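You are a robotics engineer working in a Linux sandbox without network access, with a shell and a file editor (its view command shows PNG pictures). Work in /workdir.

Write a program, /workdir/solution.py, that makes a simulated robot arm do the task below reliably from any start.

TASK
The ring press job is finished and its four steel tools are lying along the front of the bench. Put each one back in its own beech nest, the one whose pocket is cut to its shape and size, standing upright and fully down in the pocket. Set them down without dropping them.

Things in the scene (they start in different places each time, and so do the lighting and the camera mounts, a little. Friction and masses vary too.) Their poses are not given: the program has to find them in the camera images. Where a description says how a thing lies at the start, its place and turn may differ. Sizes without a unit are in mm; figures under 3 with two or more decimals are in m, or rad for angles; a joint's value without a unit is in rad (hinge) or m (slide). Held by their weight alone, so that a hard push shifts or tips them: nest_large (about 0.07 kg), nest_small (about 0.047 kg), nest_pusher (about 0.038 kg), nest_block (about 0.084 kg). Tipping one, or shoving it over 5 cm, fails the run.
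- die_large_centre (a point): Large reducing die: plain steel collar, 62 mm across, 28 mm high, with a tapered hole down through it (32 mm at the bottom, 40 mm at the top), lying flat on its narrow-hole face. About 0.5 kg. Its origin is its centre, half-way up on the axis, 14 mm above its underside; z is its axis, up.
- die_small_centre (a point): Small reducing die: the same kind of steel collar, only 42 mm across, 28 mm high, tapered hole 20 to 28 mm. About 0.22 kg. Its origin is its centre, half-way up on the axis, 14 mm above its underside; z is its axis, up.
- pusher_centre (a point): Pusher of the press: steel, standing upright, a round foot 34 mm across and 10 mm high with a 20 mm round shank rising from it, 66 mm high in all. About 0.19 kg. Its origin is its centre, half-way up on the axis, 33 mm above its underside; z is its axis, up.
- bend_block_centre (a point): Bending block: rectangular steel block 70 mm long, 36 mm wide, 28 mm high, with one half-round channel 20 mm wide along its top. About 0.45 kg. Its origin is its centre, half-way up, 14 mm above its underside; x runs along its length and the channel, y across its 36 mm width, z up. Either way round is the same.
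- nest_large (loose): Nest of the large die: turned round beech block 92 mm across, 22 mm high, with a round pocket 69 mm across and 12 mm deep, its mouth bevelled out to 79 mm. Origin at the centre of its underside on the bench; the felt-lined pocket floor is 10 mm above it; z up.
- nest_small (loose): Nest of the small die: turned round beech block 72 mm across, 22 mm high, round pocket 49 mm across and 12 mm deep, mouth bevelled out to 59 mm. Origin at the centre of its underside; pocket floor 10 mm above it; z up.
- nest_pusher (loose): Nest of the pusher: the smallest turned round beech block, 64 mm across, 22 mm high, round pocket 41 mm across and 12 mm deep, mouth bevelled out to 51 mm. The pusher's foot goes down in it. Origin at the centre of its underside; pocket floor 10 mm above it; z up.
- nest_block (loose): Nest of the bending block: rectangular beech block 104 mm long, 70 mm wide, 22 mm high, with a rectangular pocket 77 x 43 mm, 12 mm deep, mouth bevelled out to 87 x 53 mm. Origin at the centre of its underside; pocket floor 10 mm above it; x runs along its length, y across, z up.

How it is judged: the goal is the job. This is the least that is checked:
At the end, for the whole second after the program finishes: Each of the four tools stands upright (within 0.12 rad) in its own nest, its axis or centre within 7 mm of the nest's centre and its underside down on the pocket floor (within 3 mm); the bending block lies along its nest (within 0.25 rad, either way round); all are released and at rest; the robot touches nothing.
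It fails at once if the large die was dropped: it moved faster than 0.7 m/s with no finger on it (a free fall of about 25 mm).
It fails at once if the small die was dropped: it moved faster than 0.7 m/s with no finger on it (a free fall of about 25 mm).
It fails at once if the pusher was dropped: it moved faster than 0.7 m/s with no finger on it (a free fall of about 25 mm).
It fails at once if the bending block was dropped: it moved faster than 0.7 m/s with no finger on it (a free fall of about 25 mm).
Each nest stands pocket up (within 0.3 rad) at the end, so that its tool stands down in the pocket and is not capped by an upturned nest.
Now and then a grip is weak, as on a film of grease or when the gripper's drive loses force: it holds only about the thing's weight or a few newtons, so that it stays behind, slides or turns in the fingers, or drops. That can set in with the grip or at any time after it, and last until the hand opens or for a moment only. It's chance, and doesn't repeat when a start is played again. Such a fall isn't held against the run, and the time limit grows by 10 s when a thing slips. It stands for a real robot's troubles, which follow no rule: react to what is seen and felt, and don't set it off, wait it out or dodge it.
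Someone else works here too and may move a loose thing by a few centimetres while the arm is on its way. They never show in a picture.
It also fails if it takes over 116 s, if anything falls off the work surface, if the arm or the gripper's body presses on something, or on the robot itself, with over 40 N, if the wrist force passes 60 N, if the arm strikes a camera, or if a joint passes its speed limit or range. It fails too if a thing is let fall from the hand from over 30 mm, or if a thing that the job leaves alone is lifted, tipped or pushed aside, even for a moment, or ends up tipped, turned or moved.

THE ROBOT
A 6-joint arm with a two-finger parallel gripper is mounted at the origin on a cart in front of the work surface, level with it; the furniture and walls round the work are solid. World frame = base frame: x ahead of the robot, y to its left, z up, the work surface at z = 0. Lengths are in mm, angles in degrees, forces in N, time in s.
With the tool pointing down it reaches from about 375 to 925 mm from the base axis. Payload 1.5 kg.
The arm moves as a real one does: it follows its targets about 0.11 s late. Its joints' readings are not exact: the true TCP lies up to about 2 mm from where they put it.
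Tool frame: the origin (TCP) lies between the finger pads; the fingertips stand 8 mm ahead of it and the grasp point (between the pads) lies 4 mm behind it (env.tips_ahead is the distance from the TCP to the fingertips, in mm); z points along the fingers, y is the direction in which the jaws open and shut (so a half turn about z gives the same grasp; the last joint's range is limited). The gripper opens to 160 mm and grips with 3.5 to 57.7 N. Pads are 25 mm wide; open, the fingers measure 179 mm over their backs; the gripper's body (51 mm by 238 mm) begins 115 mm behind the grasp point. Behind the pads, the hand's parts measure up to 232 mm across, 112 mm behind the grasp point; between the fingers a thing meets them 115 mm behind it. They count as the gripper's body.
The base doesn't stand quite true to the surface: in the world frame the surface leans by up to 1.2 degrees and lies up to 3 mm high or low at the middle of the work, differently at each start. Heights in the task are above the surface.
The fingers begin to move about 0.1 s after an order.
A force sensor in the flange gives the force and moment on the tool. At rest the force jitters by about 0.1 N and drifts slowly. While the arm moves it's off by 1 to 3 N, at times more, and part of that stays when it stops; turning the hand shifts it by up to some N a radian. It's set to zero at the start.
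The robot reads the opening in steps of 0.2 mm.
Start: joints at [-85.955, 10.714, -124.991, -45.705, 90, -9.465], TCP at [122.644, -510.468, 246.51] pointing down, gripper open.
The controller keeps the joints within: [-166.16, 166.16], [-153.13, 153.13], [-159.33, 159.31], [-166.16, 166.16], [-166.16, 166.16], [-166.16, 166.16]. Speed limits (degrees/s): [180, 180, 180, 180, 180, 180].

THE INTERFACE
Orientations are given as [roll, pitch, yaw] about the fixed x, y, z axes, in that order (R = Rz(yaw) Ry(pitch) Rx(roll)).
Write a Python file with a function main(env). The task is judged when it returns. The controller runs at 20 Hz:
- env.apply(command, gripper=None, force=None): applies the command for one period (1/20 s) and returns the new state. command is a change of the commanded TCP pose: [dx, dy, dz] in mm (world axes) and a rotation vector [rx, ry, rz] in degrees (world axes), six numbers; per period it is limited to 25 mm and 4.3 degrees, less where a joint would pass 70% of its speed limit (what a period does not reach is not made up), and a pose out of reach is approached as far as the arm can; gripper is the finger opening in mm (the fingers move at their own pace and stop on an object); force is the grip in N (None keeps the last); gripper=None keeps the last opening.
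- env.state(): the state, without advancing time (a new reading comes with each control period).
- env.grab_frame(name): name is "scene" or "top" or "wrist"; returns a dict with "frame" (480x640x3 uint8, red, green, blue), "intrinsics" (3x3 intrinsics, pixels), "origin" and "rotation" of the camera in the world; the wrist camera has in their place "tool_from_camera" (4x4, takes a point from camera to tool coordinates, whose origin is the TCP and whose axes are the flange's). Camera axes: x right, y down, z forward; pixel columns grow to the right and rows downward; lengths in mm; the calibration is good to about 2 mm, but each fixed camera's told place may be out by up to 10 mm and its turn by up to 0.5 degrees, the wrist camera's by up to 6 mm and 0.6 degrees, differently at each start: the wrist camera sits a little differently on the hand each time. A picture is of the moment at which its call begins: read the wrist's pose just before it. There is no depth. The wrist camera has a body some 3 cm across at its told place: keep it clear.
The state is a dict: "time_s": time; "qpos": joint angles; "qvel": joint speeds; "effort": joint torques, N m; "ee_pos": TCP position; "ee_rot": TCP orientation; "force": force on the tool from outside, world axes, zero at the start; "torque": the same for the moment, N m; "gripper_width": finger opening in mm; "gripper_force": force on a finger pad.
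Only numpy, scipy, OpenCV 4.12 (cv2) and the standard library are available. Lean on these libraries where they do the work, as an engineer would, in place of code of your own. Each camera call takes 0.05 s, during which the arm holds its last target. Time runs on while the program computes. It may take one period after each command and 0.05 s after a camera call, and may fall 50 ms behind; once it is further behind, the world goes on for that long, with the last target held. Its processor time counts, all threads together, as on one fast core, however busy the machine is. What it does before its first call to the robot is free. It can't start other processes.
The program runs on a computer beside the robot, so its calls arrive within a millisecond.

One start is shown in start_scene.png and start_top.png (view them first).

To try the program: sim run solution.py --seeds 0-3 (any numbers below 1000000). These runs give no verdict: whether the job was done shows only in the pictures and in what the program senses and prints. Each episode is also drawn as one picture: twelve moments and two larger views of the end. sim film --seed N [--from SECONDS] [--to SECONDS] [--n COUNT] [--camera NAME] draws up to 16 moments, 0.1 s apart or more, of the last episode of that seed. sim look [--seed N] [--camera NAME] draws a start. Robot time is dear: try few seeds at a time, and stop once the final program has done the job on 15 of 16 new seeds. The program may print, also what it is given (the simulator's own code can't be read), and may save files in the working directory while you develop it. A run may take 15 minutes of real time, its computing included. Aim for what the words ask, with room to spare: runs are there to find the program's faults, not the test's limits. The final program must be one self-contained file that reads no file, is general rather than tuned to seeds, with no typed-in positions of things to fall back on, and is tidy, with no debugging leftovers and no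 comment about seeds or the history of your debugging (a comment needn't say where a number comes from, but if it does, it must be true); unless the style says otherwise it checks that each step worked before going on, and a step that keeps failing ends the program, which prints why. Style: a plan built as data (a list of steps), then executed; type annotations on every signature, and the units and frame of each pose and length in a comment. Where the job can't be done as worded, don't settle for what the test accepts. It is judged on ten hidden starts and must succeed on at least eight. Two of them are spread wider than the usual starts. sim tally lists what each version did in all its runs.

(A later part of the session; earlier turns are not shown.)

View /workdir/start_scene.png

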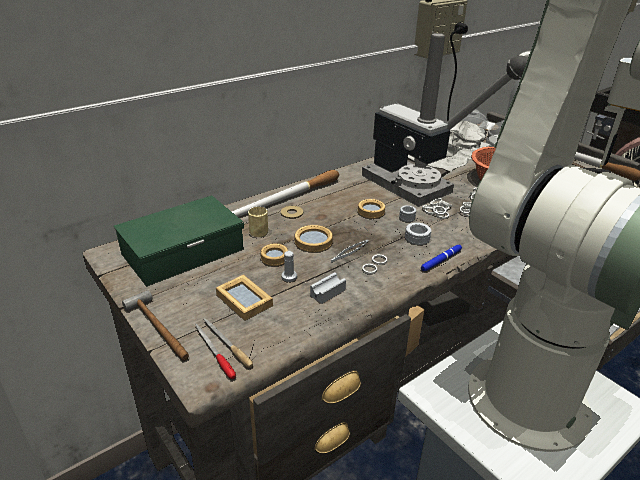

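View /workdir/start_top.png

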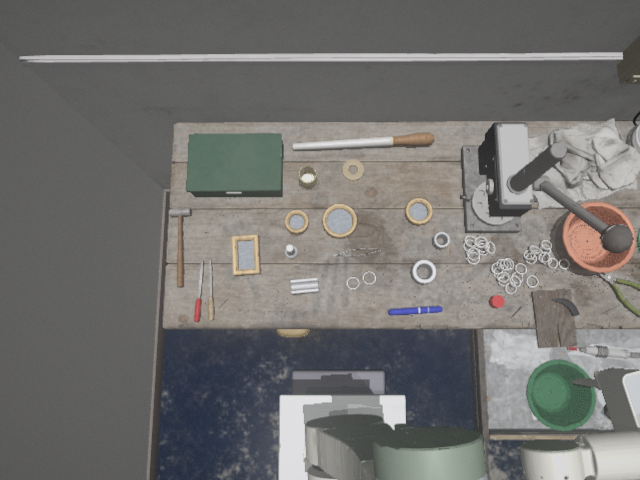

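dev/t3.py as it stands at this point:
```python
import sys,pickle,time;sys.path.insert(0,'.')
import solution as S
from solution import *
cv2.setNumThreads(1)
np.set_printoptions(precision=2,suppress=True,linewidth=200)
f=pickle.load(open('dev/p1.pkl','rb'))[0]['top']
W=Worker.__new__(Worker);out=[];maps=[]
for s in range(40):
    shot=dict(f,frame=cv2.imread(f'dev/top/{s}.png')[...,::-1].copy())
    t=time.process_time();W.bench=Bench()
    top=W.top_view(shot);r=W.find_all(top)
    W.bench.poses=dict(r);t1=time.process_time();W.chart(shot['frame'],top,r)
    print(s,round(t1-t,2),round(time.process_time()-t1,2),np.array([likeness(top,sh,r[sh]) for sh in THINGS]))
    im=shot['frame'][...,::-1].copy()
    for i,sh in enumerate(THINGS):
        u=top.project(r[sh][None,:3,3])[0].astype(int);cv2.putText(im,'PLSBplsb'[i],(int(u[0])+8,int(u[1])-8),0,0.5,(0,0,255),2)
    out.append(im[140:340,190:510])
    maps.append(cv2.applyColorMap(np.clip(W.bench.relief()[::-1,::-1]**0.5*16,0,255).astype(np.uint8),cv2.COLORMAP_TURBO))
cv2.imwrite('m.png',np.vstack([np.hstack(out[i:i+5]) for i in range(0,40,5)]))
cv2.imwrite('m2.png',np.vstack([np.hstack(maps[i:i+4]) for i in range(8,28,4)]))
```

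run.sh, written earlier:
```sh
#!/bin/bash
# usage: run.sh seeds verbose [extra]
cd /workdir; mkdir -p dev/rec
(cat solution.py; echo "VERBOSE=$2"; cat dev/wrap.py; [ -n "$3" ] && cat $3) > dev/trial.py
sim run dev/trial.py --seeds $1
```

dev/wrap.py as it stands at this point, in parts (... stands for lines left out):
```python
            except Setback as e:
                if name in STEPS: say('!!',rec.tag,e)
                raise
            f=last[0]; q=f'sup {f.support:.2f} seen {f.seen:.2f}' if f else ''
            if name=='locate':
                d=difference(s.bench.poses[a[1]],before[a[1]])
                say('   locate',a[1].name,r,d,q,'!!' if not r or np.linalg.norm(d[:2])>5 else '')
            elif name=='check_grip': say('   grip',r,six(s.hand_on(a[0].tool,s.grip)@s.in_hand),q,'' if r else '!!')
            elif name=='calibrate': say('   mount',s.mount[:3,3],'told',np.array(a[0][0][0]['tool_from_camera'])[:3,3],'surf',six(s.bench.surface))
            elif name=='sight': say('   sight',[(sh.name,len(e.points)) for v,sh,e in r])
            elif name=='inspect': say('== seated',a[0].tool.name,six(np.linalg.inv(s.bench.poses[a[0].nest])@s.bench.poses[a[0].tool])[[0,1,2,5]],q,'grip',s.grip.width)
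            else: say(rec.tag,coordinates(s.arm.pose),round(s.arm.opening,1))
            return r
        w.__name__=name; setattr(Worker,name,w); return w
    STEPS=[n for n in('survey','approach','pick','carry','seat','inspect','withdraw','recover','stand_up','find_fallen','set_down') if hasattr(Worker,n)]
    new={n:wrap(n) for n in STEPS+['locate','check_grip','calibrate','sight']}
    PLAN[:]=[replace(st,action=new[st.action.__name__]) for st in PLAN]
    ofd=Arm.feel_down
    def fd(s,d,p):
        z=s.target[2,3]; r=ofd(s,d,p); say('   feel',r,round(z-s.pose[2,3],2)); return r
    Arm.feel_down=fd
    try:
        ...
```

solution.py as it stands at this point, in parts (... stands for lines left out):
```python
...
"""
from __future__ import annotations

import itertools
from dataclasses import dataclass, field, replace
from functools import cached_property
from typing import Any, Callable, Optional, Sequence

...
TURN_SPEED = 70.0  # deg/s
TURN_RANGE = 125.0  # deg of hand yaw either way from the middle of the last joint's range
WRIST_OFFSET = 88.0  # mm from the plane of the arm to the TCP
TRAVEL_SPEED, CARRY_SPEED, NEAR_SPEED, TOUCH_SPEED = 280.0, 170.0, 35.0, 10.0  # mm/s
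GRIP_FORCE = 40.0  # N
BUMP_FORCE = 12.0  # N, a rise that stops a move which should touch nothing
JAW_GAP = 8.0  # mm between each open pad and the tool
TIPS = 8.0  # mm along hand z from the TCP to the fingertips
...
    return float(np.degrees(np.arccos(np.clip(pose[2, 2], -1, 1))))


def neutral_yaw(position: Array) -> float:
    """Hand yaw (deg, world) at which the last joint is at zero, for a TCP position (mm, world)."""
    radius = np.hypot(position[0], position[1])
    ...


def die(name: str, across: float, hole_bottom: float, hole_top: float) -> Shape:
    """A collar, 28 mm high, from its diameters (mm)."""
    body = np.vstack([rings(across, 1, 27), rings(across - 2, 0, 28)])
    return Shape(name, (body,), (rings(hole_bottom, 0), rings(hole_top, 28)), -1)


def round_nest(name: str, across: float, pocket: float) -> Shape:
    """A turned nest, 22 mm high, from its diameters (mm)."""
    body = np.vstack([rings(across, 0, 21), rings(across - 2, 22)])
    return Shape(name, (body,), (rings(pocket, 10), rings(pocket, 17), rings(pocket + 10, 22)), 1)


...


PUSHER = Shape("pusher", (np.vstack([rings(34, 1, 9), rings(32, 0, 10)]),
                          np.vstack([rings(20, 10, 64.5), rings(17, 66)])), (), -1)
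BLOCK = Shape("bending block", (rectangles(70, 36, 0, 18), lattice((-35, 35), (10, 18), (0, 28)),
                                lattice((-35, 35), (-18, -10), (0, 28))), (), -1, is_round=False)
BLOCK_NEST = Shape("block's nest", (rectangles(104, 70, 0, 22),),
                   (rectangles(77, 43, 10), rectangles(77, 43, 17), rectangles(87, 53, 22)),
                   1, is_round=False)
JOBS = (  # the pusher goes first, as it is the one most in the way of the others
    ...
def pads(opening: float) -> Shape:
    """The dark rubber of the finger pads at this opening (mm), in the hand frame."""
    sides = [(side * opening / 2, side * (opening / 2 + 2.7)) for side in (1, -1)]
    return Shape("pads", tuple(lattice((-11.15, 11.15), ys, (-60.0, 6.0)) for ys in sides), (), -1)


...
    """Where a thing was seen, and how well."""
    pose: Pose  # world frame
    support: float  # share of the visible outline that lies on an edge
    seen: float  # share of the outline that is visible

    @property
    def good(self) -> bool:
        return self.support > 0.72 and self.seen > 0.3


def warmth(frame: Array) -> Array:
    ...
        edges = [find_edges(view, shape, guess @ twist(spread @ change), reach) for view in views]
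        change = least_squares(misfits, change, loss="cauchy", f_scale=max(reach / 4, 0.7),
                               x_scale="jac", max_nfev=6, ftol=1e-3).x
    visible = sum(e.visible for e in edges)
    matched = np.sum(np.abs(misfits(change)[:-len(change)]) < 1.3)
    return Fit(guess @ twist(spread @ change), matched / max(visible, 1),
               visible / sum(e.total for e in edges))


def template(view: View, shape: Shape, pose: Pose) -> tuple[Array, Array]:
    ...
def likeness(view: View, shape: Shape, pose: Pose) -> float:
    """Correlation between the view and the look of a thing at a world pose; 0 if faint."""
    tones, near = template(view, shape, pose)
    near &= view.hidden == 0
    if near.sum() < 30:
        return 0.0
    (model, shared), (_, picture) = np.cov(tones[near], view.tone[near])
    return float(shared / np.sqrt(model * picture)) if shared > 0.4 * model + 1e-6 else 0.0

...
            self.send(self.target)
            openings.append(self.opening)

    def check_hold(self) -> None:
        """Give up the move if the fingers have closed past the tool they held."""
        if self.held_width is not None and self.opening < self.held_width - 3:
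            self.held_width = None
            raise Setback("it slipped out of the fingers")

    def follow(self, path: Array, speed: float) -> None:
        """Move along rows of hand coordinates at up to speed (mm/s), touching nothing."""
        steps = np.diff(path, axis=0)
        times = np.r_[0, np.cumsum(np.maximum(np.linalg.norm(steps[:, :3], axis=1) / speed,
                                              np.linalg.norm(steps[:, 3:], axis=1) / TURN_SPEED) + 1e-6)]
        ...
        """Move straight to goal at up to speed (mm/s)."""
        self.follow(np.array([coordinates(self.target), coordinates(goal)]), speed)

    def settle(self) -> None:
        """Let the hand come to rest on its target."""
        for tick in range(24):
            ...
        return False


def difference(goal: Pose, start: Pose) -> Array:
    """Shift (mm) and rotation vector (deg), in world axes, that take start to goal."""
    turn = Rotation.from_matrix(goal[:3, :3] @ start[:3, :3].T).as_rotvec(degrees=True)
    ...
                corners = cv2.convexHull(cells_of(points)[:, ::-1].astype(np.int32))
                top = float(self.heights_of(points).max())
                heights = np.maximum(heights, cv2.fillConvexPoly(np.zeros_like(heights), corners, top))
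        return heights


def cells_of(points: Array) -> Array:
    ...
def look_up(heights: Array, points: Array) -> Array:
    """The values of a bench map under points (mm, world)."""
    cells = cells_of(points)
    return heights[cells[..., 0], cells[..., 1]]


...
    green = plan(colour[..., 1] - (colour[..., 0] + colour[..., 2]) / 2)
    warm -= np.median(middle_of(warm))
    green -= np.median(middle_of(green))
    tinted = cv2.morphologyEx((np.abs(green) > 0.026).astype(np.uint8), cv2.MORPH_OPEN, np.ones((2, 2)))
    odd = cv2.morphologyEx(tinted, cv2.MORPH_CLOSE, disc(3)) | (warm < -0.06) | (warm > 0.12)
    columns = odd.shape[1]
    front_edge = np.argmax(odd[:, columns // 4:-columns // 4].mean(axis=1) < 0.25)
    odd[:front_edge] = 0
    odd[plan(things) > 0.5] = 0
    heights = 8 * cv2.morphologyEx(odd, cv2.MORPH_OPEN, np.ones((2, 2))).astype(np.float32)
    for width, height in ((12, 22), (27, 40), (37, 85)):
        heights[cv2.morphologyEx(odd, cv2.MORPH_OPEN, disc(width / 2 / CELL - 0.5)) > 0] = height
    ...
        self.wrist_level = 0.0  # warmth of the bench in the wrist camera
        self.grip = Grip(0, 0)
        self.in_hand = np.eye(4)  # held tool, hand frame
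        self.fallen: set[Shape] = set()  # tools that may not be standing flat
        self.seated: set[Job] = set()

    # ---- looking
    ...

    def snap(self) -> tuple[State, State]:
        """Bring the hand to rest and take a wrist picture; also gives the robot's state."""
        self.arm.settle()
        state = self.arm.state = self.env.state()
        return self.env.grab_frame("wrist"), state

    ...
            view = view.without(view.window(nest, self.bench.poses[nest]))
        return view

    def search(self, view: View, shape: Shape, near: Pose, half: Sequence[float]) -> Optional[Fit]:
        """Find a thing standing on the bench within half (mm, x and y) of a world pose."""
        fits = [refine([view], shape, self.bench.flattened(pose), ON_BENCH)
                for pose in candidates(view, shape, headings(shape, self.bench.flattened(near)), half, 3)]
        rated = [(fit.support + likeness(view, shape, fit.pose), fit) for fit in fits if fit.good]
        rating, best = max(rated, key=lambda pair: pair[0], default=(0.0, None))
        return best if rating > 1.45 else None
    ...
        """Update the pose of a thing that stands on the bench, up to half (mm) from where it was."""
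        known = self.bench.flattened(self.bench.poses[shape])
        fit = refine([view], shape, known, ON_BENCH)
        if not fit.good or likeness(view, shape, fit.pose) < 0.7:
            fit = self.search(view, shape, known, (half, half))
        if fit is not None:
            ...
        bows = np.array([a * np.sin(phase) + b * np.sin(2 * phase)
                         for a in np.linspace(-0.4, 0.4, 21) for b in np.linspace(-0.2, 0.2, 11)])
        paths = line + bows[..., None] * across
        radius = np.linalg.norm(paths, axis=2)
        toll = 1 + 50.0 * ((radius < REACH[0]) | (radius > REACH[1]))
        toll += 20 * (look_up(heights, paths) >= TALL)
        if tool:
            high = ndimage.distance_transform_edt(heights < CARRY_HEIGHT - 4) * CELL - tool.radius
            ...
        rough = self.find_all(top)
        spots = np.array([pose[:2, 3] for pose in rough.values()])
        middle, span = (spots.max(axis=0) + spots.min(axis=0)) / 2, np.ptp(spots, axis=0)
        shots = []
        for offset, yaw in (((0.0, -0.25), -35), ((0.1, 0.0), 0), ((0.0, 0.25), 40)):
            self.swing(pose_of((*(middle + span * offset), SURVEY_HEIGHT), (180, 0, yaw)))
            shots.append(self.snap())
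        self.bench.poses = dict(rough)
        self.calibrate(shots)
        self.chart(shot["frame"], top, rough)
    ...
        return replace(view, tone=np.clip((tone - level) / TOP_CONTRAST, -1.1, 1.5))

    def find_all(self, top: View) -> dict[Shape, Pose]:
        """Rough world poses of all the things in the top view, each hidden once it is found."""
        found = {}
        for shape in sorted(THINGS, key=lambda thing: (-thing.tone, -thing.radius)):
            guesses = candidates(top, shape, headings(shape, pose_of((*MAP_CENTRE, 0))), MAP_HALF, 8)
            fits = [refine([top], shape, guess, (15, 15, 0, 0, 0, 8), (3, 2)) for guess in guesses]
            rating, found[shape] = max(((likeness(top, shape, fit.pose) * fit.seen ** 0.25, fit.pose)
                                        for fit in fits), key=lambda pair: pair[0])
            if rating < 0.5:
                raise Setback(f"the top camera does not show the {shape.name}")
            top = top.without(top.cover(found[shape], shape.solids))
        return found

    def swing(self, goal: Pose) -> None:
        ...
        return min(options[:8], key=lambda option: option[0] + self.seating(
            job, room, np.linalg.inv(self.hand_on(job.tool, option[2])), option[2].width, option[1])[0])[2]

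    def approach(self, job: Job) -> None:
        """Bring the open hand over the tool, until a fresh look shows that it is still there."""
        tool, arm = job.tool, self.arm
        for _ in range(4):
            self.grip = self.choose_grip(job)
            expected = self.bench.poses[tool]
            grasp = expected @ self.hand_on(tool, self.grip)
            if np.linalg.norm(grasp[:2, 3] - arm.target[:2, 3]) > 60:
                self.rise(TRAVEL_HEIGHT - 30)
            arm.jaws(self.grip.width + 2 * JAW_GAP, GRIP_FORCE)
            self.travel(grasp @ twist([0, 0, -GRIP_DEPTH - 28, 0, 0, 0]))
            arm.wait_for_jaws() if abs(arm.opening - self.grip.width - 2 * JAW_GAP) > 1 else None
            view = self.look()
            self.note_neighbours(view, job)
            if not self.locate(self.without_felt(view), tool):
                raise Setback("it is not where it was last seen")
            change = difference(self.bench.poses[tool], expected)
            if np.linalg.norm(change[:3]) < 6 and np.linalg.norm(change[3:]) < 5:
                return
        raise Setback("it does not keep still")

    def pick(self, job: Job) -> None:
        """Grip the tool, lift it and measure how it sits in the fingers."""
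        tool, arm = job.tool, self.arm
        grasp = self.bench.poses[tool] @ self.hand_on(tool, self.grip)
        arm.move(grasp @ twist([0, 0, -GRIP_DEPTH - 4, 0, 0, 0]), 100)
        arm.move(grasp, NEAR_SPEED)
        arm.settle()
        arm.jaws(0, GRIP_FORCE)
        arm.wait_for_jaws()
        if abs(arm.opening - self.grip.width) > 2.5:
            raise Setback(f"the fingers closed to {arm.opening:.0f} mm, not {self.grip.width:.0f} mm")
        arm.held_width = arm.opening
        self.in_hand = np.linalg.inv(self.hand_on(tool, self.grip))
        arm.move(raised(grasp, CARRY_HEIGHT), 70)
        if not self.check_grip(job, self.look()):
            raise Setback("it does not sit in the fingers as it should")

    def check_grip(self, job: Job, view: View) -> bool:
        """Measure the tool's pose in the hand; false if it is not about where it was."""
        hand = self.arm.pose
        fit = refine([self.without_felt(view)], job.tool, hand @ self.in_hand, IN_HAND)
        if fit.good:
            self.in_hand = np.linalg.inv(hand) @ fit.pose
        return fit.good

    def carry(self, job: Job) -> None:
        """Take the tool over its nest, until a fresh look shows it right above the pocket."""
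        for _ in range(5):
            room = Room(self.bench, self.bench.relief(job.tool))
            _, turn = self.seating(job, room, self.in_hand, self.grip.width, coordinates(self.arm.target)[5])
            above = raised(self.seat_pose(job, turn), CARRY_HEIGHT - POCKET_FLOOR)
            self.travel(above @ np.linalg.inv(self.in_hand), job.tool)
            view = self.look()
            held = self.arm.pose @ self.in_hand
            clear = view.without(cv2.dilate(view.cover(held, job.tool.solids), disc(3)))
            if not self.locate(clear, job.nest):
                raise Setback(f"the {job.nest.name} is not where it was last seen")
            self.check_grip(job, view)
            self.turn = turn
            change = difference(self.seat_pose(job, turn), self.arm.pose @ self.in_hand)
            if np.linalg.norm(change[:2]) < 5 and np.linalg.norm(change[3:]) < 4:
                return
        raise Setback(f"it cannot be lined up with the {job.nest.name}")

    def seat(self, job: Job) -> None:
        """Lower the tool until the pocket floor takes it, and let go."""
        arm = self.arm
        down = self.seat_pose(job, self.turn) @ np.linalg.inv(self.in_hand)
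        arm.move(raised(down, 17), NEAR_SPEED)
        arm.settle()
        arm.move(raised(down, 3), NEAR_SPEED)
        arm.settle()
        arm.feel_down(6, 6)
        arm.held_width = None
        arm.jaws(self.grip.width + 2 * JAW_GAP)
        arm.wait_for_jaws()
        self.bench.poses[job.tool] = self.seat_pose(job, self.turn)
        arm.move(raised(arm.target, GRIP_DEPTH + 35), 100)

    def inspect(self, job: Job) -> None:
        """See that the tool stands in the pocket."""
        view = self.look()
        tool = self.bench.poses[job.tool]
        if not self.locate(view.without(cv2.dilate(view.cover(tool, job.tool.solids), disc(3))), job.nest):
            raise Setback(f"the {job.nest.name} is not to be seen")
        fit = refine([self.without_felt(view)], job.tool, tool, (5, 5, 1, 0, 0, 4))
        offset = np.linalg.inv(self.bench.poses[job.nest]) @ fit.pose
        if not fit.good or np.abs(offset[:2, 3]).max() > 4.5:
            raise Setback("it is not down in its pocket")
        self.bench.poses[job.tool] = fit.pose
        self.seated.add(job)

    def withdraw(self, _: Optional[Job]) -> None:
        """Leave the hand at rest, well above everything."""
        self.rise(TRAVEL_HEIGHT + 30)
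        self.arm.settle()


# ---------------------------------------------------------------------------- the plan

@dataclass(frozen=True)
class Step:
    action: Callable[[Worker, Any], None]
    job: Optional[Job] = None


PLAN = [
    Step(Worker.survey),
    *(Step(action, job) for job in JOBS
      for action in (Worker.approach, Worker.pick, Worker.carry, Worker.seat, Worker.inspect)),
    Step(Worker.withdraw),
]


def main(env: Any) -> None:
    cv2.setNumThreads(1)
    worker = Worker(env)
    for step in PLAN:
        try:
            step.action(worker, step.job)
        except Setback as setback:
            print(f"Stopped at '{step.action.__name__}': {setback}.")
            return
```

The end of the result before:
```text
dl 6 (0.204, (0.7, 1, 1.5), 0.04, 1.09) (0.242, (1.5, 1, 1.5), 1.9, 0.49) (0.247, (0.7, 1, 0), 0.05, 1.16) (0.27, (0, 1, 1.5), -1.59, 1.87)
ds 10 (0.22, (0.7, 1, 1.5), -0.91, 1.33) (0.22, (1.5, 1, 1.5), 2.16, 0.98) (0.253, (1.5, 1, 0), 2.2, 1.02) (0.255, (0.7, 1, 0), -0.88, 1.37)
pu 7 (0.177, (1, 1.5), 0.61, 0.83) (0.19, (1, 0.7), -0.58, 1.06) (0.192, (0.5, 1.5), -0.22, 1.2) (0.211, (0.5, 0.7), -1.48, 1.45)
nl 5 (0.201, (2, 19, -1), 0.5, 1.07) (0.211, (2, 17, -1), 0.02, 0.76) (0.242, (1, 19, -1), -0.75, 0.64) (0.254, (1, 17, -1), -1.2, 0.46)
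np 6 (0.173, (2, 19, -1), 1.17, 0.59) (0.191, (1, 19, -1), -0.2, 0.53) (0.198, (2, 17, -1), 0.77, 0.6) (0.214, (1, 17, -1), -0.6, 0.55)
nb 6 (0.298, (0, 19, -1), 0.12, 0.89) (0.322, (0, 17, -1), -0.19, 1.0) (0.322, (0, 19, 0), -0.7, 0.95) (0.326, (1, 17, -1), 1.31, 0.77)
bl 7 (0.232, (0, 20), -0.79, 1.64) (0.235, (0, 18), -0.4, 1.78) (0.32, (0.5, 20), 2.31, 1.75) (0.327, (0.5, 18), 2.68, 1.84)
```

```bash
cd /workdir; python3 - <<'E'
s=open('solution.py').read()
def rep(a,b):
    global s
    assert s.count(a)==1,(s.count(a),a); s=s.replace(a,b)
def between(a,b,new):
    global s
    i=s.index(a);j=s.index(b,i) if b else len(s); s=s[:i]+new+s[j:]
rep('''    return Shape(name, (body,), (rings(hole_bottom, 0), rings(hole_top, 28)), -1)''','''    return Shape(name, (body,), (rings(hole_bottom + 0.3, 1), rings(hole_top - 0.4, 26.5)), -1)''')
rep('"""A collar, 28 mm high, from its diameters (mm)."""','"""A collar, 28 mm high with chamfered edges, from its diameters (mm)."""')
rep('''rings(across, 0, 21), rings(across - 2, 22)])
    return Shape(name, (body,), (rings(pocket, 10), rings(pocket, 17), rings(pocket + 10, 22)), 1)''','''rings(across, 1.5, 20.5), rings(across - 3, 0, 22)])
    return Shape(name, (body,), (rings(pocket - 1, 10), rings(pocket, 18), rings(pocket + 10, 22)), 1)''')
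rep("(rectangles(77, 43, 10), rectangles(77, 43, 17),","(rectangles(76, 42, 10), rectangles(77, 43, 18),")
rep("rings(20, 10, 64.5), rings(17, 66)","rings(20, 10, 64.8), rings(17.6, 66)")
rep("(-60.0, 6.0)","(-60.85, 5.15)")
rep("TRAVEL_SPEED, CARRY_SPEED, NEAR_SPEED, TOUCH_SPEED = 280.0, 170.0, 35.0, 10.0  # mm/s","TRAVEL_SPEED, CARRY_SPEED, NEAR_SPEED, TOUCH_SPEED = 280.0, 150.0, 22.0, 8.0  # mm/s")
rep("BUMP_FORCE = 12.0  # N, a rise that stops a move which should touch nothing","BUMP_FORCE = 13.0  # N, a change that stops a move which should touch nothing\nTOUCH_FORCE = 7.0  # N, a rise that shows a tool has landed; more than the heaviest one weighs")
rep('''    seen: float  # share of the outline that is visible

    @property
    def good(self) -> bool:
        return self.support > 0.72 and self.seen > 0.3
''','''    matched: int  # number of outline points that do

    def holds(self, points: int = 28) -> bool:
        """Whether the outline fits, on at least this many points."""
        return self.support > 0.72 and self.matched >= points
''')
rep('''    visible = sum(e.visible for e in edges)
    matched = np.sum(np.abs(misfits(change)[:-len(change)]) < 1.3)
    return Fit(guess @ twist(spread @ change), matched / max(visible, 1),
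               visible / sum(e.total for e in edges))
''','''    matched = int(np.sum(np.abs(misfits(change)[:-len(change)]) < 1.3))
    return Fit(guess @ twist(spread @ change), matched / max(sum(e.visible for e in edges), 1), matched)
''')
rep("likeness(top, shape, fit.pose) * fit.seen ** 0.25, fit.pose","likeness(top, shape, fit.pose), fit.pose")
rep('''    near &= view.hidden == 0
    if near.sum() < 30:
        return 0.0
''','''    area = near.sum()
    near &= view.hidden == 0
    if near.sum() < 30 + 0.2 * area:
        return 0.0
''')
rep('''            top = top.without(top.cover(found[shape], shape.solids))
''','''            top = replace(top, tone=top.tone * (top.cover(found[shape], shape.solids) == 0))
''')
rep("each hidden once it is found","each blanked out once it is found")
between("    def check_hold(self)","    def follow(",'''    def check_hold(self) -> None:
        """Give up the move if a held tool has gone or the grip on it has lost its force."""
        if self.held_width is None:
            return
        if self.opening < self.held_width - 3:
            self.held_width = None
            raise Setback("it slipped out of the fingers")

''')
between("    def settle(self)","def difference(",'''    def settle(self, tolerance: float = 0.8) -> None:
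        """Let the hand come to rest within tolerance (mm) of its target."""
        for tick in range(20):
            error = difference(self.target, self.pose)
            if tick >= 3 and np.abs(self.state["qvel"]).max() < 1.0 and \\
                    np.linalg.norm(error[:3]) < tolerance and np.linalg.norm(error[3:]) < tolerance / 3:
                return
            self.send(self.target, 0.15 * error * (tick >= 3))
            self.check_hold()

    def feel_down(self, landing: Pose) -> float:
        """Creep down to where a held tool should land, and a little past, until it is felt to.

        Gives how far (mm) above that world hand pose the hand stopped.
        """
        rest, waited = self.force[2], 0
        while waited < 3 and self.force[2] - rest < TOUCH_FORCE:
            gap = self.target[2, 3] - landing[2, 3]
            waited += gap < -3
            self.send(raised(self.target, -PERIOD * TOUCH_SPEED * (2 if gap > 2 else 1) * (not waited)))
            self.check_hold()
        self.send(raised(self.target, self.pose[2, 3] - self.target[2, 3]))
        return float(self.pose[2, 3] - landing[2, 3])


''')
between("    tinted = cv2","    heights = 8 *",'''    tinted = np.hypot(np.maximum(warm, 0) / 0.125, green / 0.027) > 1
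    tinted = cv2.morphologyEx(tinted.astype(np.uint8), cv2.MORPH_OPEN, np.ones((2, 2)))
    odd = cv2.morphologyEx(tinted, cv2.MORPH_CLOSE, disc(4)) | (warm < -0.06)
    columns = odd.shape[1]
    front_edge = np.argmax(odd[:, columns // 4:-columns // 4].mean(axis=1) < 0.25)
    odd[:front_edge] = 0
    odd[plan(things) > 0.5] = 0
''')
rep('''= TALL
    return heights''','''= TALL
    heights[:front_edge] = 1  # nothing to hit there, but no place to carry a tool over
    return heights''')
rep("for fit in fits if fit.good]","for fit in fits if fit.holds()]")
rep("if not fit.good or likeness(view, shape, fit.pose) < 0.7:","if not fit.holds() or likeness(view, shape, fit.pose) < 0.7:")
rep('''        self.fallen: set[Shape] = set()  # tools that may not be standing flat
''','''        self.turn = 0  # deg, nest frame: yaw at which the held tool is to be seated
        self.fallen: set[Shape] = set()  # tools that do not stand flat on the bench
        self.vantages: list[Pose] = []  # world hand poses from which all the things are seen
''')
rep('''        self.arm.settle()
        state = self.arm.state''','''        self.arm.settle(2.0)
        state = self.arm.state''')
rep('''        shots = []
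        for offset, yaw in (((0.0, -0.25), -35), ((0.1, 0.0), 0), ((0.0, 0.25), 40)):
            self.swing(pose_of((*(middle + span * offset), SURVEY_HEIGHT), (180, 0, yaw)))
            shots.append(self.snap())
''','''        self.vantages = [pose_of((*(middle + span * offset), SURVEY_HEIGHT), (180, 0, yaw))
                         for offset, yaw in (((0.0, -0.25), -35), ((0.1, 0.0), 0), ((0.0, 0.25), 40))]
        shots = []
        for vantage in self.vantages:
            self.swing(vantage)
            shots.append(self.snap())
''')
between("    def approach(self","    def withdraw(",'''    def approach(self, job: Job) -> None:
        """Bring the open hand over the tool, until a fresh look shows that it is still there."""
        tool, arm = job.tool, self.arm
        for _ in range(4):
            self.grip = self.choose_grip(job)
            expected = self.bench.poses[tool]
            grasp = expected @ self.hand_on(tool, self.grip)
            if np.linalg.norm(grasp[:2, 3] - arm.target[:2, 3]) > 60:
                self.rise(TRAVEL_HEIGHT - 30)
            arm.jaws(self.grip.width + 2 * JAW_GAP, GRIP_FORCE)
            self.travel(grasp @ twist([0, 0, -GRIP_DEPTH - 28, 0, 0, 0]))
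            arm.wait_for_jaws()
            view = self.look()
            self.note_neighbours(view, job)
            if tool in self.fallen:
                fit = refine([self.without_felt(view)], tool, expected, (4, 4, 1, 1, 1, 3))
                found = fit.holds(18)
                self.bench.poses[tool] = fit.pose if found else expected
            else:
                found = self.locate(self.without_felt(view), tool)
            if not found:
                raise Setback("it is not where it was last seen")
            change = difference(self.bench.poses[tool], expected)
            if np.linalg.norm(change[:3]) < 6 and np.linalg.norm(change[3:]) < 5:
                return
        raise Setback("it does not keep still")

    def pick(self, job: Job) -> None:
        """Grip the tool, lift it and see how it sits in the fingers."""
        tool, arm = job.tool, self.arm
        grasp = self.bench.poses[tool] @ self.hand_on(tool, self.grip)
        arm.move(grasp @ twist([0, 0, -GRIP_DEPTH - 4, 0, 0, 0]), 100)
        arm.move(grasp, NEAR_SPEED)
        arm.settle()
        arm.jaws(0, GRIP_FORCE)
        arm.wait_for_jaws()
        if abs(arm.opening - self.grip.width) > 2.5:
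            raise Setback(f"the fingers closed to {arm.opening:.0f} mm, not {self.grip.width:.0f} mm")
        if arm.state["gripper_force"] < GRIP_FORCE / 2:
            raise Setback("the fingers do not grip with their full force")
        arm.held_width = arm.opening
        self.in_hand = np.linalg.inv(self.hand_on(tool, self.grip))
        arm.move(raised(grasp, CARRY_HEIGHT), 70)
        if tool in self.fallen:
            self.fallen.remove(tool)
            upright = raised(self.bench.flattened(arm.target @ self.in_hand), CARRY_HEIGHT + 20)
            arm.move(upright @ np.linalg.inv(self.in_hand), 70)
        fit = refine([self.without_felt(self.look())], tool, arm.pose @ self.in_hand, IN_HAND)
        change = difference(np.linalg.inv(arm.pose) @ fit.pose, self.in_hand)
        if not fit.holds(10) or abs(change[2]) > 4 or np.linalg.norm(change[3:]) > 6:
            raise Setback("it slid or turned in the fingers")
        self.in_hand[0, 3] += change[0]

    def slide(self, job: Job, view: View) -> float:
        """How far (mm) the held tool has slid down in the fingers."""
        held = self.arm.pose @ self.in_hand
        fit = refine([self.without_felt(view)], job.tool, held, (0.3, 0.3, 8, 0, 0, 0), (14, 6, 3))
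        if not fit.holds(5):
            raise Setback("it is not seen in the fingers as it was gripped")
        return float(held[2, 3] - fit.pose[2, 3])

    def carry(self, job: Job) -> None:
        """Take the tool over its nest, until a fresh look shows it right above the pocket."""
        arm = self.arm
        for _ in range(4):
            room = Room(self.bench, self.bench.relief(job.tool))
            self.turn = self.seating(job, room, self.in_hand, self.grip.width, coordinates(arm.target)[5])[1]
            above = raised(self.seat_pose(job, self.turn), CARRY_HEIGHT - POCKET_FLOOR)
            self.travel(above @ np.linalg.inv(self.in_hand), job.tool)
            view = self.look()
            if not self.locate(self.behind(view, job.tool, arm.pose @ self.in_hand), job.nest):
                self.travel(raised(arm.target @ twist([-70, 0, 0, 0, 0, 0]), 15), job.tool)
                view = self.look()
                if not self.locate(self.behind(view, job.tool, arm.pose @ self.in_hand), job.nest, 100):
                    raise Setback(f"the {job.nest.name} is not where it was last seen")
            change = difference(self.seat_pose(job, self.turn), arm.pose @ self.in_hand)
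            if np.linalg.norm(change[:2]) < 5 and np.linalg.norm(change[3:]) < 4:
                slide = self.slide(job, view)
                if slide > 2:
                    self.in_hand = self.in_hand @ twist([0, 0, -slide, 0, 0, 0])
                return
        raise Setback(f"it cannot be lined up with the {job.nest.name}")

    def seat(self, job: Job) -> None:
        """Lower the tool until the pocket floor takes it, and let go."""
        arm = self.arm
        landing = self.seat_pose(job, self.turn) @ np.linalg.inv(self.in_hand)
        arm.move(raised(landing, 17), NEAR_SPEED)
        arm.settle()
        short = arm.feel_down(landing)
        if short > 3.5 and short - self.slide(job, self.look()) > 3.5:
            raise Setback(f"it met something {short:.0f} mm above the pocket floor")
        self.release(job, self.seat_pose(job, self.turn))

    def release(self, job: Job, pose: Pose) -> None:
        """Open the fingers on the tool, which stands at a world pose, and lift them clear."""
        self.arm.held_width = None
        self.bench.poses[job.tool] = pose
        self.arm.jaws(self.grip.width + 2 * JAW_GAP)
        self.arm.wait_for_jaws()
        self.arm.move(self.arm.target @ twist([0, 0, -GRIP_DEPTH - 35, 0, 0, 0]), 100)

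    def in_pocket(self, view: View, job: Job) -> bool:
        """Whether the view shows the tool upright in its pocket; if so the job is done."""
        seat = self.seat_pose(job, 0)
        if not self.locate(self.behind(view, job.tool, seat), job.nest):
            return False
        fit = refine([self.without_felt(view)], job.tool, self.seat_pose(job, 0), (3, 3, 0, 0, 0, 4))
        offset = np.linalg.inv(self.bench.poses[job.nest]) @ fit.pose
        if fit.holds(12) and np.abs(offset[:2, 3]).max() < 4.5:
            self.bench.poses[job.tool] = fit.pose
            self.seated.add(job)
        return job in self.seated

    def inspect(self, job: Job) -> None:
        """See that the tool stands in the pocket."""
        if not self.in_pocket(self.look(), job):
            raise Setback("it is not down in its pocket")

    def set_down(self, job: Job) -> None:
        """Empty the hand; a tool still in it is put on the nearest bare patch of bench."""
        arm, tool = self.arm, job.tool
        if arm.held_width is not None:
            short = CARRY_HEIGHT - self.bench.heights_of((arm.target @ self.in_hand)[:3, 3])
            if short > 1:
                arm.move(raised(arm.target, short), 50)
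            held = arm.target @ self.in_hand
            spots = held[:3, 3] + lattice(np.arange(-200, 201, 5), np.arange(-200, 201, 5), (0,))
            bare = ndimage.distance_transform_edt(self.bench.relief(tool) == 0) * CELL
            cost = np.linalg.norm(spots - held[:3, 3], axis=1) + 1000 * ~in_reach(spots)
            cost += 20 * np.maximum(tool.radius + 12 - look_up(bare, spots), 0)
            place = self.bench.flattened(pose_of(spots[cost.argmin()] - held[:3, 3]) @ held)
            landing = place @ np.linalg.inv(self.in_hand)
            self.travel(raised(landing, CARRY_HEIGHT), tool)
            arm.move(raised(landing, GRIP_DEPTH + 4), 60)
            arm.settle(2.0)
            arm.feel_down(landing)
            self.release(job, place)
        elif arm.opening < self.grip.width + JAW_GAP:
            self.release(job, self.bench.flattened(arm.pose @ np.linalg.inv(self.hand_on(tool, self.grip))))

    def find_again(self, job: Job) -> None:
        """Find the tool, however it lies, and its nest: from near by, or else from the vantages."""
        tool, arm = job.tool, self.arm
        self.rise(TRAVEL_HEIGHT)
        arm.jaws(160)
        last = self.bench.flattened(self.bench.poses[tool])
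        views = []
        for back in (55, 5):
            hand = pose_of(last[:3, 3] + (0, 0, TRAVEL_HEIGHT + 40), (180, 0, coordinates(arm.target)[5]))
            hand = hand @ twist([-back, 0, 0, 0, 0, 0])
            hand[:2, 3] *= max(1.0, REACH[0] / np.linalg.norm(hand[:2, 3]))
            arm.move(hand, TRAVEL_SPEED / 2)
            arm.wait_for_jaws()
            views.append(self.look())
            if self.in_pocket(views[-1], job):
                return
            for nest in NESTS:
                self.locate(views[-1], nest, 40)
            if self.locate(self.without_felt(views[-1]), tool, 90):
                self.fallen.discard(tool)
                return
        if self.locate_fallen(views, tool):
            return
        self.rise(SURVEY_HEIGHT - 20)
        for vantage in self.vantages:
            self.swing(vantage)
            view = self.look()
            self.locate(view, job.nest, 300)
            if self.locate(self.without_felt(view), tool, 300):
                self.fallen.discard(tool)
                return
        raise Setback("it is nowhere to be seen")

    def locate_fallen(self, views: Sequence[View], tool: Shape) -> bool:
        """Update the pose of a tool that leans or lies near where it was last."""
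        last = self.bench.flattened(self.bench.poses[tool])
        pictures = [self.without_felt(view) for view in views]
        leans = [twist([0, 0, 0, 0, 0, way]) @ twist([0, 0, 12, 0, 20, 0]) @ twist([0, 0, 0, 0, 0, -way])
                 for way in range(0, 360, 60)]
        guesses = candidates(views[0], tool, headings(tool, raised(last, 12)), (80, 80), 4)
        fits = [refine(pictures, tool, guess @ twist([0, 0, -12, 0, 0, 0]) @ lean, ANYHOW, (20, 12, 6, 3))
                for guess in guesses for lean in leans]
        best = max(fits, key=lambda fit: fit.matched * fit.support)
        if not best.holds(40):
            return False
        self.bench.poses[tool] = best.pose
        self.fallen.add(tool)
        return True

''')
rep('''    def search(self, view''','''    def behind(self, view: View, tool: Shape, pose: Pose) -> View:
        """The view with a tool at a world pose hidden, for looking at the nest beneath it."""
        return view.without(cv2.dilate(view.cover(pose, tool.solids), disc(3)))

    def search(self, view''')
rep('''        radius = np.linalg.norm(paths, axis=2)
        toll = 1 + 50.0 * ((radius < REACH[0]) | (radius > REACH[1]))
''','''        toll = 1 + 50.0 * ~in_reach(paths)
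''')
rep('''def neutral_yaw(''','''def in_reach(points: Array) -> Array:
    """Whether the hand, pointing down, can get to points (mm, world)."""
    radius = np.linalg.norm(points[..., :2], axis=-1)
    return (radius > REACH[0]) & (radius < REACH[1])


def neutral_yaw(''')
between("PLAN = [",None,'''def steps_for(job: Job) -> list[Step]:
    return [Step(action, job) for action in
            (Worker.approach, Worker.pick, Worker.carry, Worker.seat, Worker.inspect)]


def recovery_for(job: Job) -> list[Step]:
    return [Step(Worker.set_down, job), Step(Worker.find_again, job), *steps_for(job)]


def build_plan() -> list[Step]:
    return [Step(Worker.survey), *(step for job in JOBS for step in steps_for(job)), Step(Worker.withdraw)]


def main(env: Any) -> None:
    """Run the plan. When a step fails, the rest of its job gives way to a recovery."""
    cv2.setNumThreads(1)
    worker, plan = Worker(env), build_plan()
    failures: Counter[Optional[Job]] = Counter()
    while plan:
        step = plan.pop(0)
        if step.job in worker.seated:
            continue
        try:
            step.action(worker, step.job)
        except Setback as setback:
            failures[step.job] += 1
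            what = f"{step.action.__name__}{f' ({step.job.tool.name})' if step.job else ''}: {setback}"
            if step.job is None or failures[step.job] >= ATTEMPTS:
                print(f"Giving up at {what}.")
                return
            print(f"Trying again after {what}.")
            plan = recovery_for(step.job) + [later for later in plan if later.job is not step.job]
    print("All four tools are in their nests.")
''')
rep("import itertools\n","import itertools\nfrom collections import Counter\n")
open('solution.py','w').write(s)

w=open('dev/wrap.py').read()
w=w.replace("seen {f.seen:.2f}","n {f.matched}")
w=w.replace("""            elif name=='check_grip': say('   grip',r,six(s.hand_on(a[0].tool,s.grip)@s.in_hand),q,'' if r else '!!')
""","""            elif name=='slide': say('   slide',round(r,1),q,'!!' if abs(r)>1.5 else '')
            elif name=='pick': say(rec.tag,six(s.hand_on(a[0].tool,s.grip)@np.linalg.inv(s.arm.pose)@f.pose),q,round(s.arm.opening,1))
            elif name=='locate_fallen': say('!! fallen',r,six(s.bench.poses[a[1]]),q)
""").replace("'check_grip'","'slide','locate_fallen'").replace("'find_fallen'","'find_again'")
w=w.replace("    PLAN[:]=[replace(st,action=new[st.action.__name__]) for st in PLAN]\n","")
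w=w.replace("""    def fd(s,d,p):
        z=s.target[2,3]; r=ofd(s,d,p); say('   feel',r,round(z-s.pose[2,3],2)); return r""","""    def fd(s,d):
        r=ofd(s,d); say('   feel',round(r,2),'!!' if abs(r)>2 else ''); return r""")
w=w.replace("'!!' if not r or np.linalg.norm(d[:2])>5 else ''","'!!' if (not r and a[1].name.count(rec.tag.split()[-1][:5])) or np.linalg.norm(d[:2])>5 else ''")
open('dev/wrap.py','w').write(w)
E
OMP_NUM_THREADS=1 python3 dev/t3.py | awk '{print $1,$2,$4,$5,$6,$7,$8,$9,$10,$11}' | head -5; dev/run.sh 4 1
```

View /workdir/m2.png

```text
0 0.4 [0.85 0.9 0.9 0.87 0.9 0.91 0.83 0.93]
1 0.4 [0.87 0.89 0.89 0.89 0.88 0.89 0.85 0.92]
2 0.38 [0.82 0.82 0.8 0.85 0.9 0.83 0.83 0.87]
3 0.38 [0.86 0.87 0.87 0.85 0.88 0.8 0.85 0.89]
4 0.41 [0.85 0.89 0.86 0.87 0.9 0.87 0.85 0.93]
seed 4: ran (54.67 s, 1.47 s of it while the program computed)
  peaks (forces smoothed over 0.04 s; joint_speed as a share of its limit): {'wrist_N': 8.01, 'joint_speed': 0.37}
  printed:
      6.63    sight [("pusher's nest", 44), ("pusher's nest", 118), ("pusher's nest", 118), ('large nest', 120), ('large nest', 119), ('large nest', 88), ('small nest', 116), ('small nest', 119), ("block's nest", 66), ("block's nest", 118), ('pusher', 32), ('pusher', 76), ('large die', 120), ('large die', 108), ('large die', 43), ('small die', 94), ('small die', 103), ('small die', 106), ('bending block', 69)]
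      6.82    mount [  81.3  -17.7 -195.4] told [  83.1  -16.3 -191.5] surf [560.    0.    1.9   0.1   0.    0. ]
      6.82 survey [544.7 138.7 260.7 180.   -0.1  40. ] 160.0
      8.60    locate pusher True [ 1.2 -0.  -1.6  0.  -0.   0. ] sup 1.00 n 74 
      8.60 approach pusher [432.3 236.1 105.8 180.2  -0.2  11.6] 36.0
     12.25 pick pusher [-0.   0.1  1.1 -0.2  0.6 -0. ] sup 1.00 n 38 19.0
     14.35    locate pusher's nest True [-0.1 -0.7 -0.1  0.  -0.   0. ] sup 1.00 n 66 
     14.35    slide 0.2 sup 1.00 n 9 
     14.35 carry pusher [576.   70.9  96.5 180.2   0.1  15.1] 19.0
     16.75    feel -2.06 !!
     18.10 seat pusher [576.9  69.9 119.  180.1  -0.1  15.1] 36.0
     18.30    locate pusher's nest True [-0.   0.  -0.1  0.  -0.   0. ] sup 1.00 n 48 
     18.30 == seated pusher [ 2.4  1.  10.  -0. ] sup 1.00 n 24 grip 20
     20.16    locate large die True [-0.9 -0.6  1.4  0.  -0.   0. ] sup 1.00 n 112 
     20.16 approach large die [ 566.1 -165.9   65.2  180.1    0.1  -13.2] 78.0
     23.36 pick large die [-0.1  0.2 -0.  -0.1  1.1 -0. ] sup 0.99 n 92 61.2
     24.81    locate large nest True [-1.  -1.5 -0.2  0.  -0.   0. ] sup 1.00 n 54 
     24.81    slide 0.4 sup 1.00 n 20 
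     24.81 carry large die [ 674.1 -116.7   57.4  180.1    0.2  -15.3] 61.2
     27.01    feel -0.04 
     28.36 seat large die [ 674.3 -118.8   82.4  180.1    0.   -15.3] 78.0
     28.56    locate large nest True [ 0.  -0.  -0.1  0.  -0.   0. ] sup 1.00 n 61 
     28.56 == seated large die [ 1.9 -0.1 10.  -0. ] sup 1.00 n 28 grip 62
     30.62    locate small die True [ 0.7 -0.7  0.7  0.  -0.   0. ] sup 1.00 n 108 
     30.62 approach small die [468.   91.4  66.4 180.1  -0.1  32. ] 58.0
     33.82 pick small die [-0.4  0.2  0.  -0.5  0.9 -0. ] sup 1.00 n 86 40.8
     35.82    locate small nest True [ 0.6 -0.8 -1.   0.  -0.   0. ] sup 1.00 n 57 
     35.82    slide 0.4 sup 1.00 n 18 
     35.82 carry small die [569.7 266.5  58.5 180.2   0.1  30.2] 40.8
     38.12    feel -0.49 
     39.47 seat small die [571.7 265.6  82.1 180.1  -0.1  30.1] 58.0
     39.67    locate small nest True [-0.   0.  -0.4  0.  -0.   0. ] sup 1.00 n 55 
     39.67 == seated small die [ 1.6  1.4 10.  -0. ] sup 1.00 n 24 grip 42
     42.32    locate bending block True [-0.2 -1.3  1.9 -0.   0.  -0.2] sup 1.00 n 71 
     42.32 approach bending block [ 439.2 -198.2   65.6  180.1   -0.1   32.1] 85.9
     45.52 pick bending block [0.2 0.5 0.1 2.  0.1 0. ] sup 1.00 n 48 69.1
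     48.12    locate block's nest True [-1.4 -2.9  0.2 -0.   0.  -0.1] sup 1.00 n 50 
     48.12    slide 1.6 sup 1.00 n 28 !!
     48.12 carry bending block [ 677.3 -239.    58.7  180.    -0.1   94.4] 69.1
     50.82    feel -0.47 
     52.17 seat bending block [ 675.6 -242.    81.9  180.    -0.1   94.3] 85.9
     52.37    locate block's nest True [ 0.1  0.  -0.5 -0.   0.  -0.1] sup 1.00 n 55 
     52.37 == seated bending block [ 0.9  0.4 10.   0.3] sup 0.97 n 39 grip 70
     53.37 withdraw [ 675.1 -241.8  138.8  180.1   -0.2   94.3] 85.9
    All four tools are in their nests.
     53.37 == end
    rec 1
seed 4 drawn, picture: /workdir/pics/film_4_4.png
1 run
```

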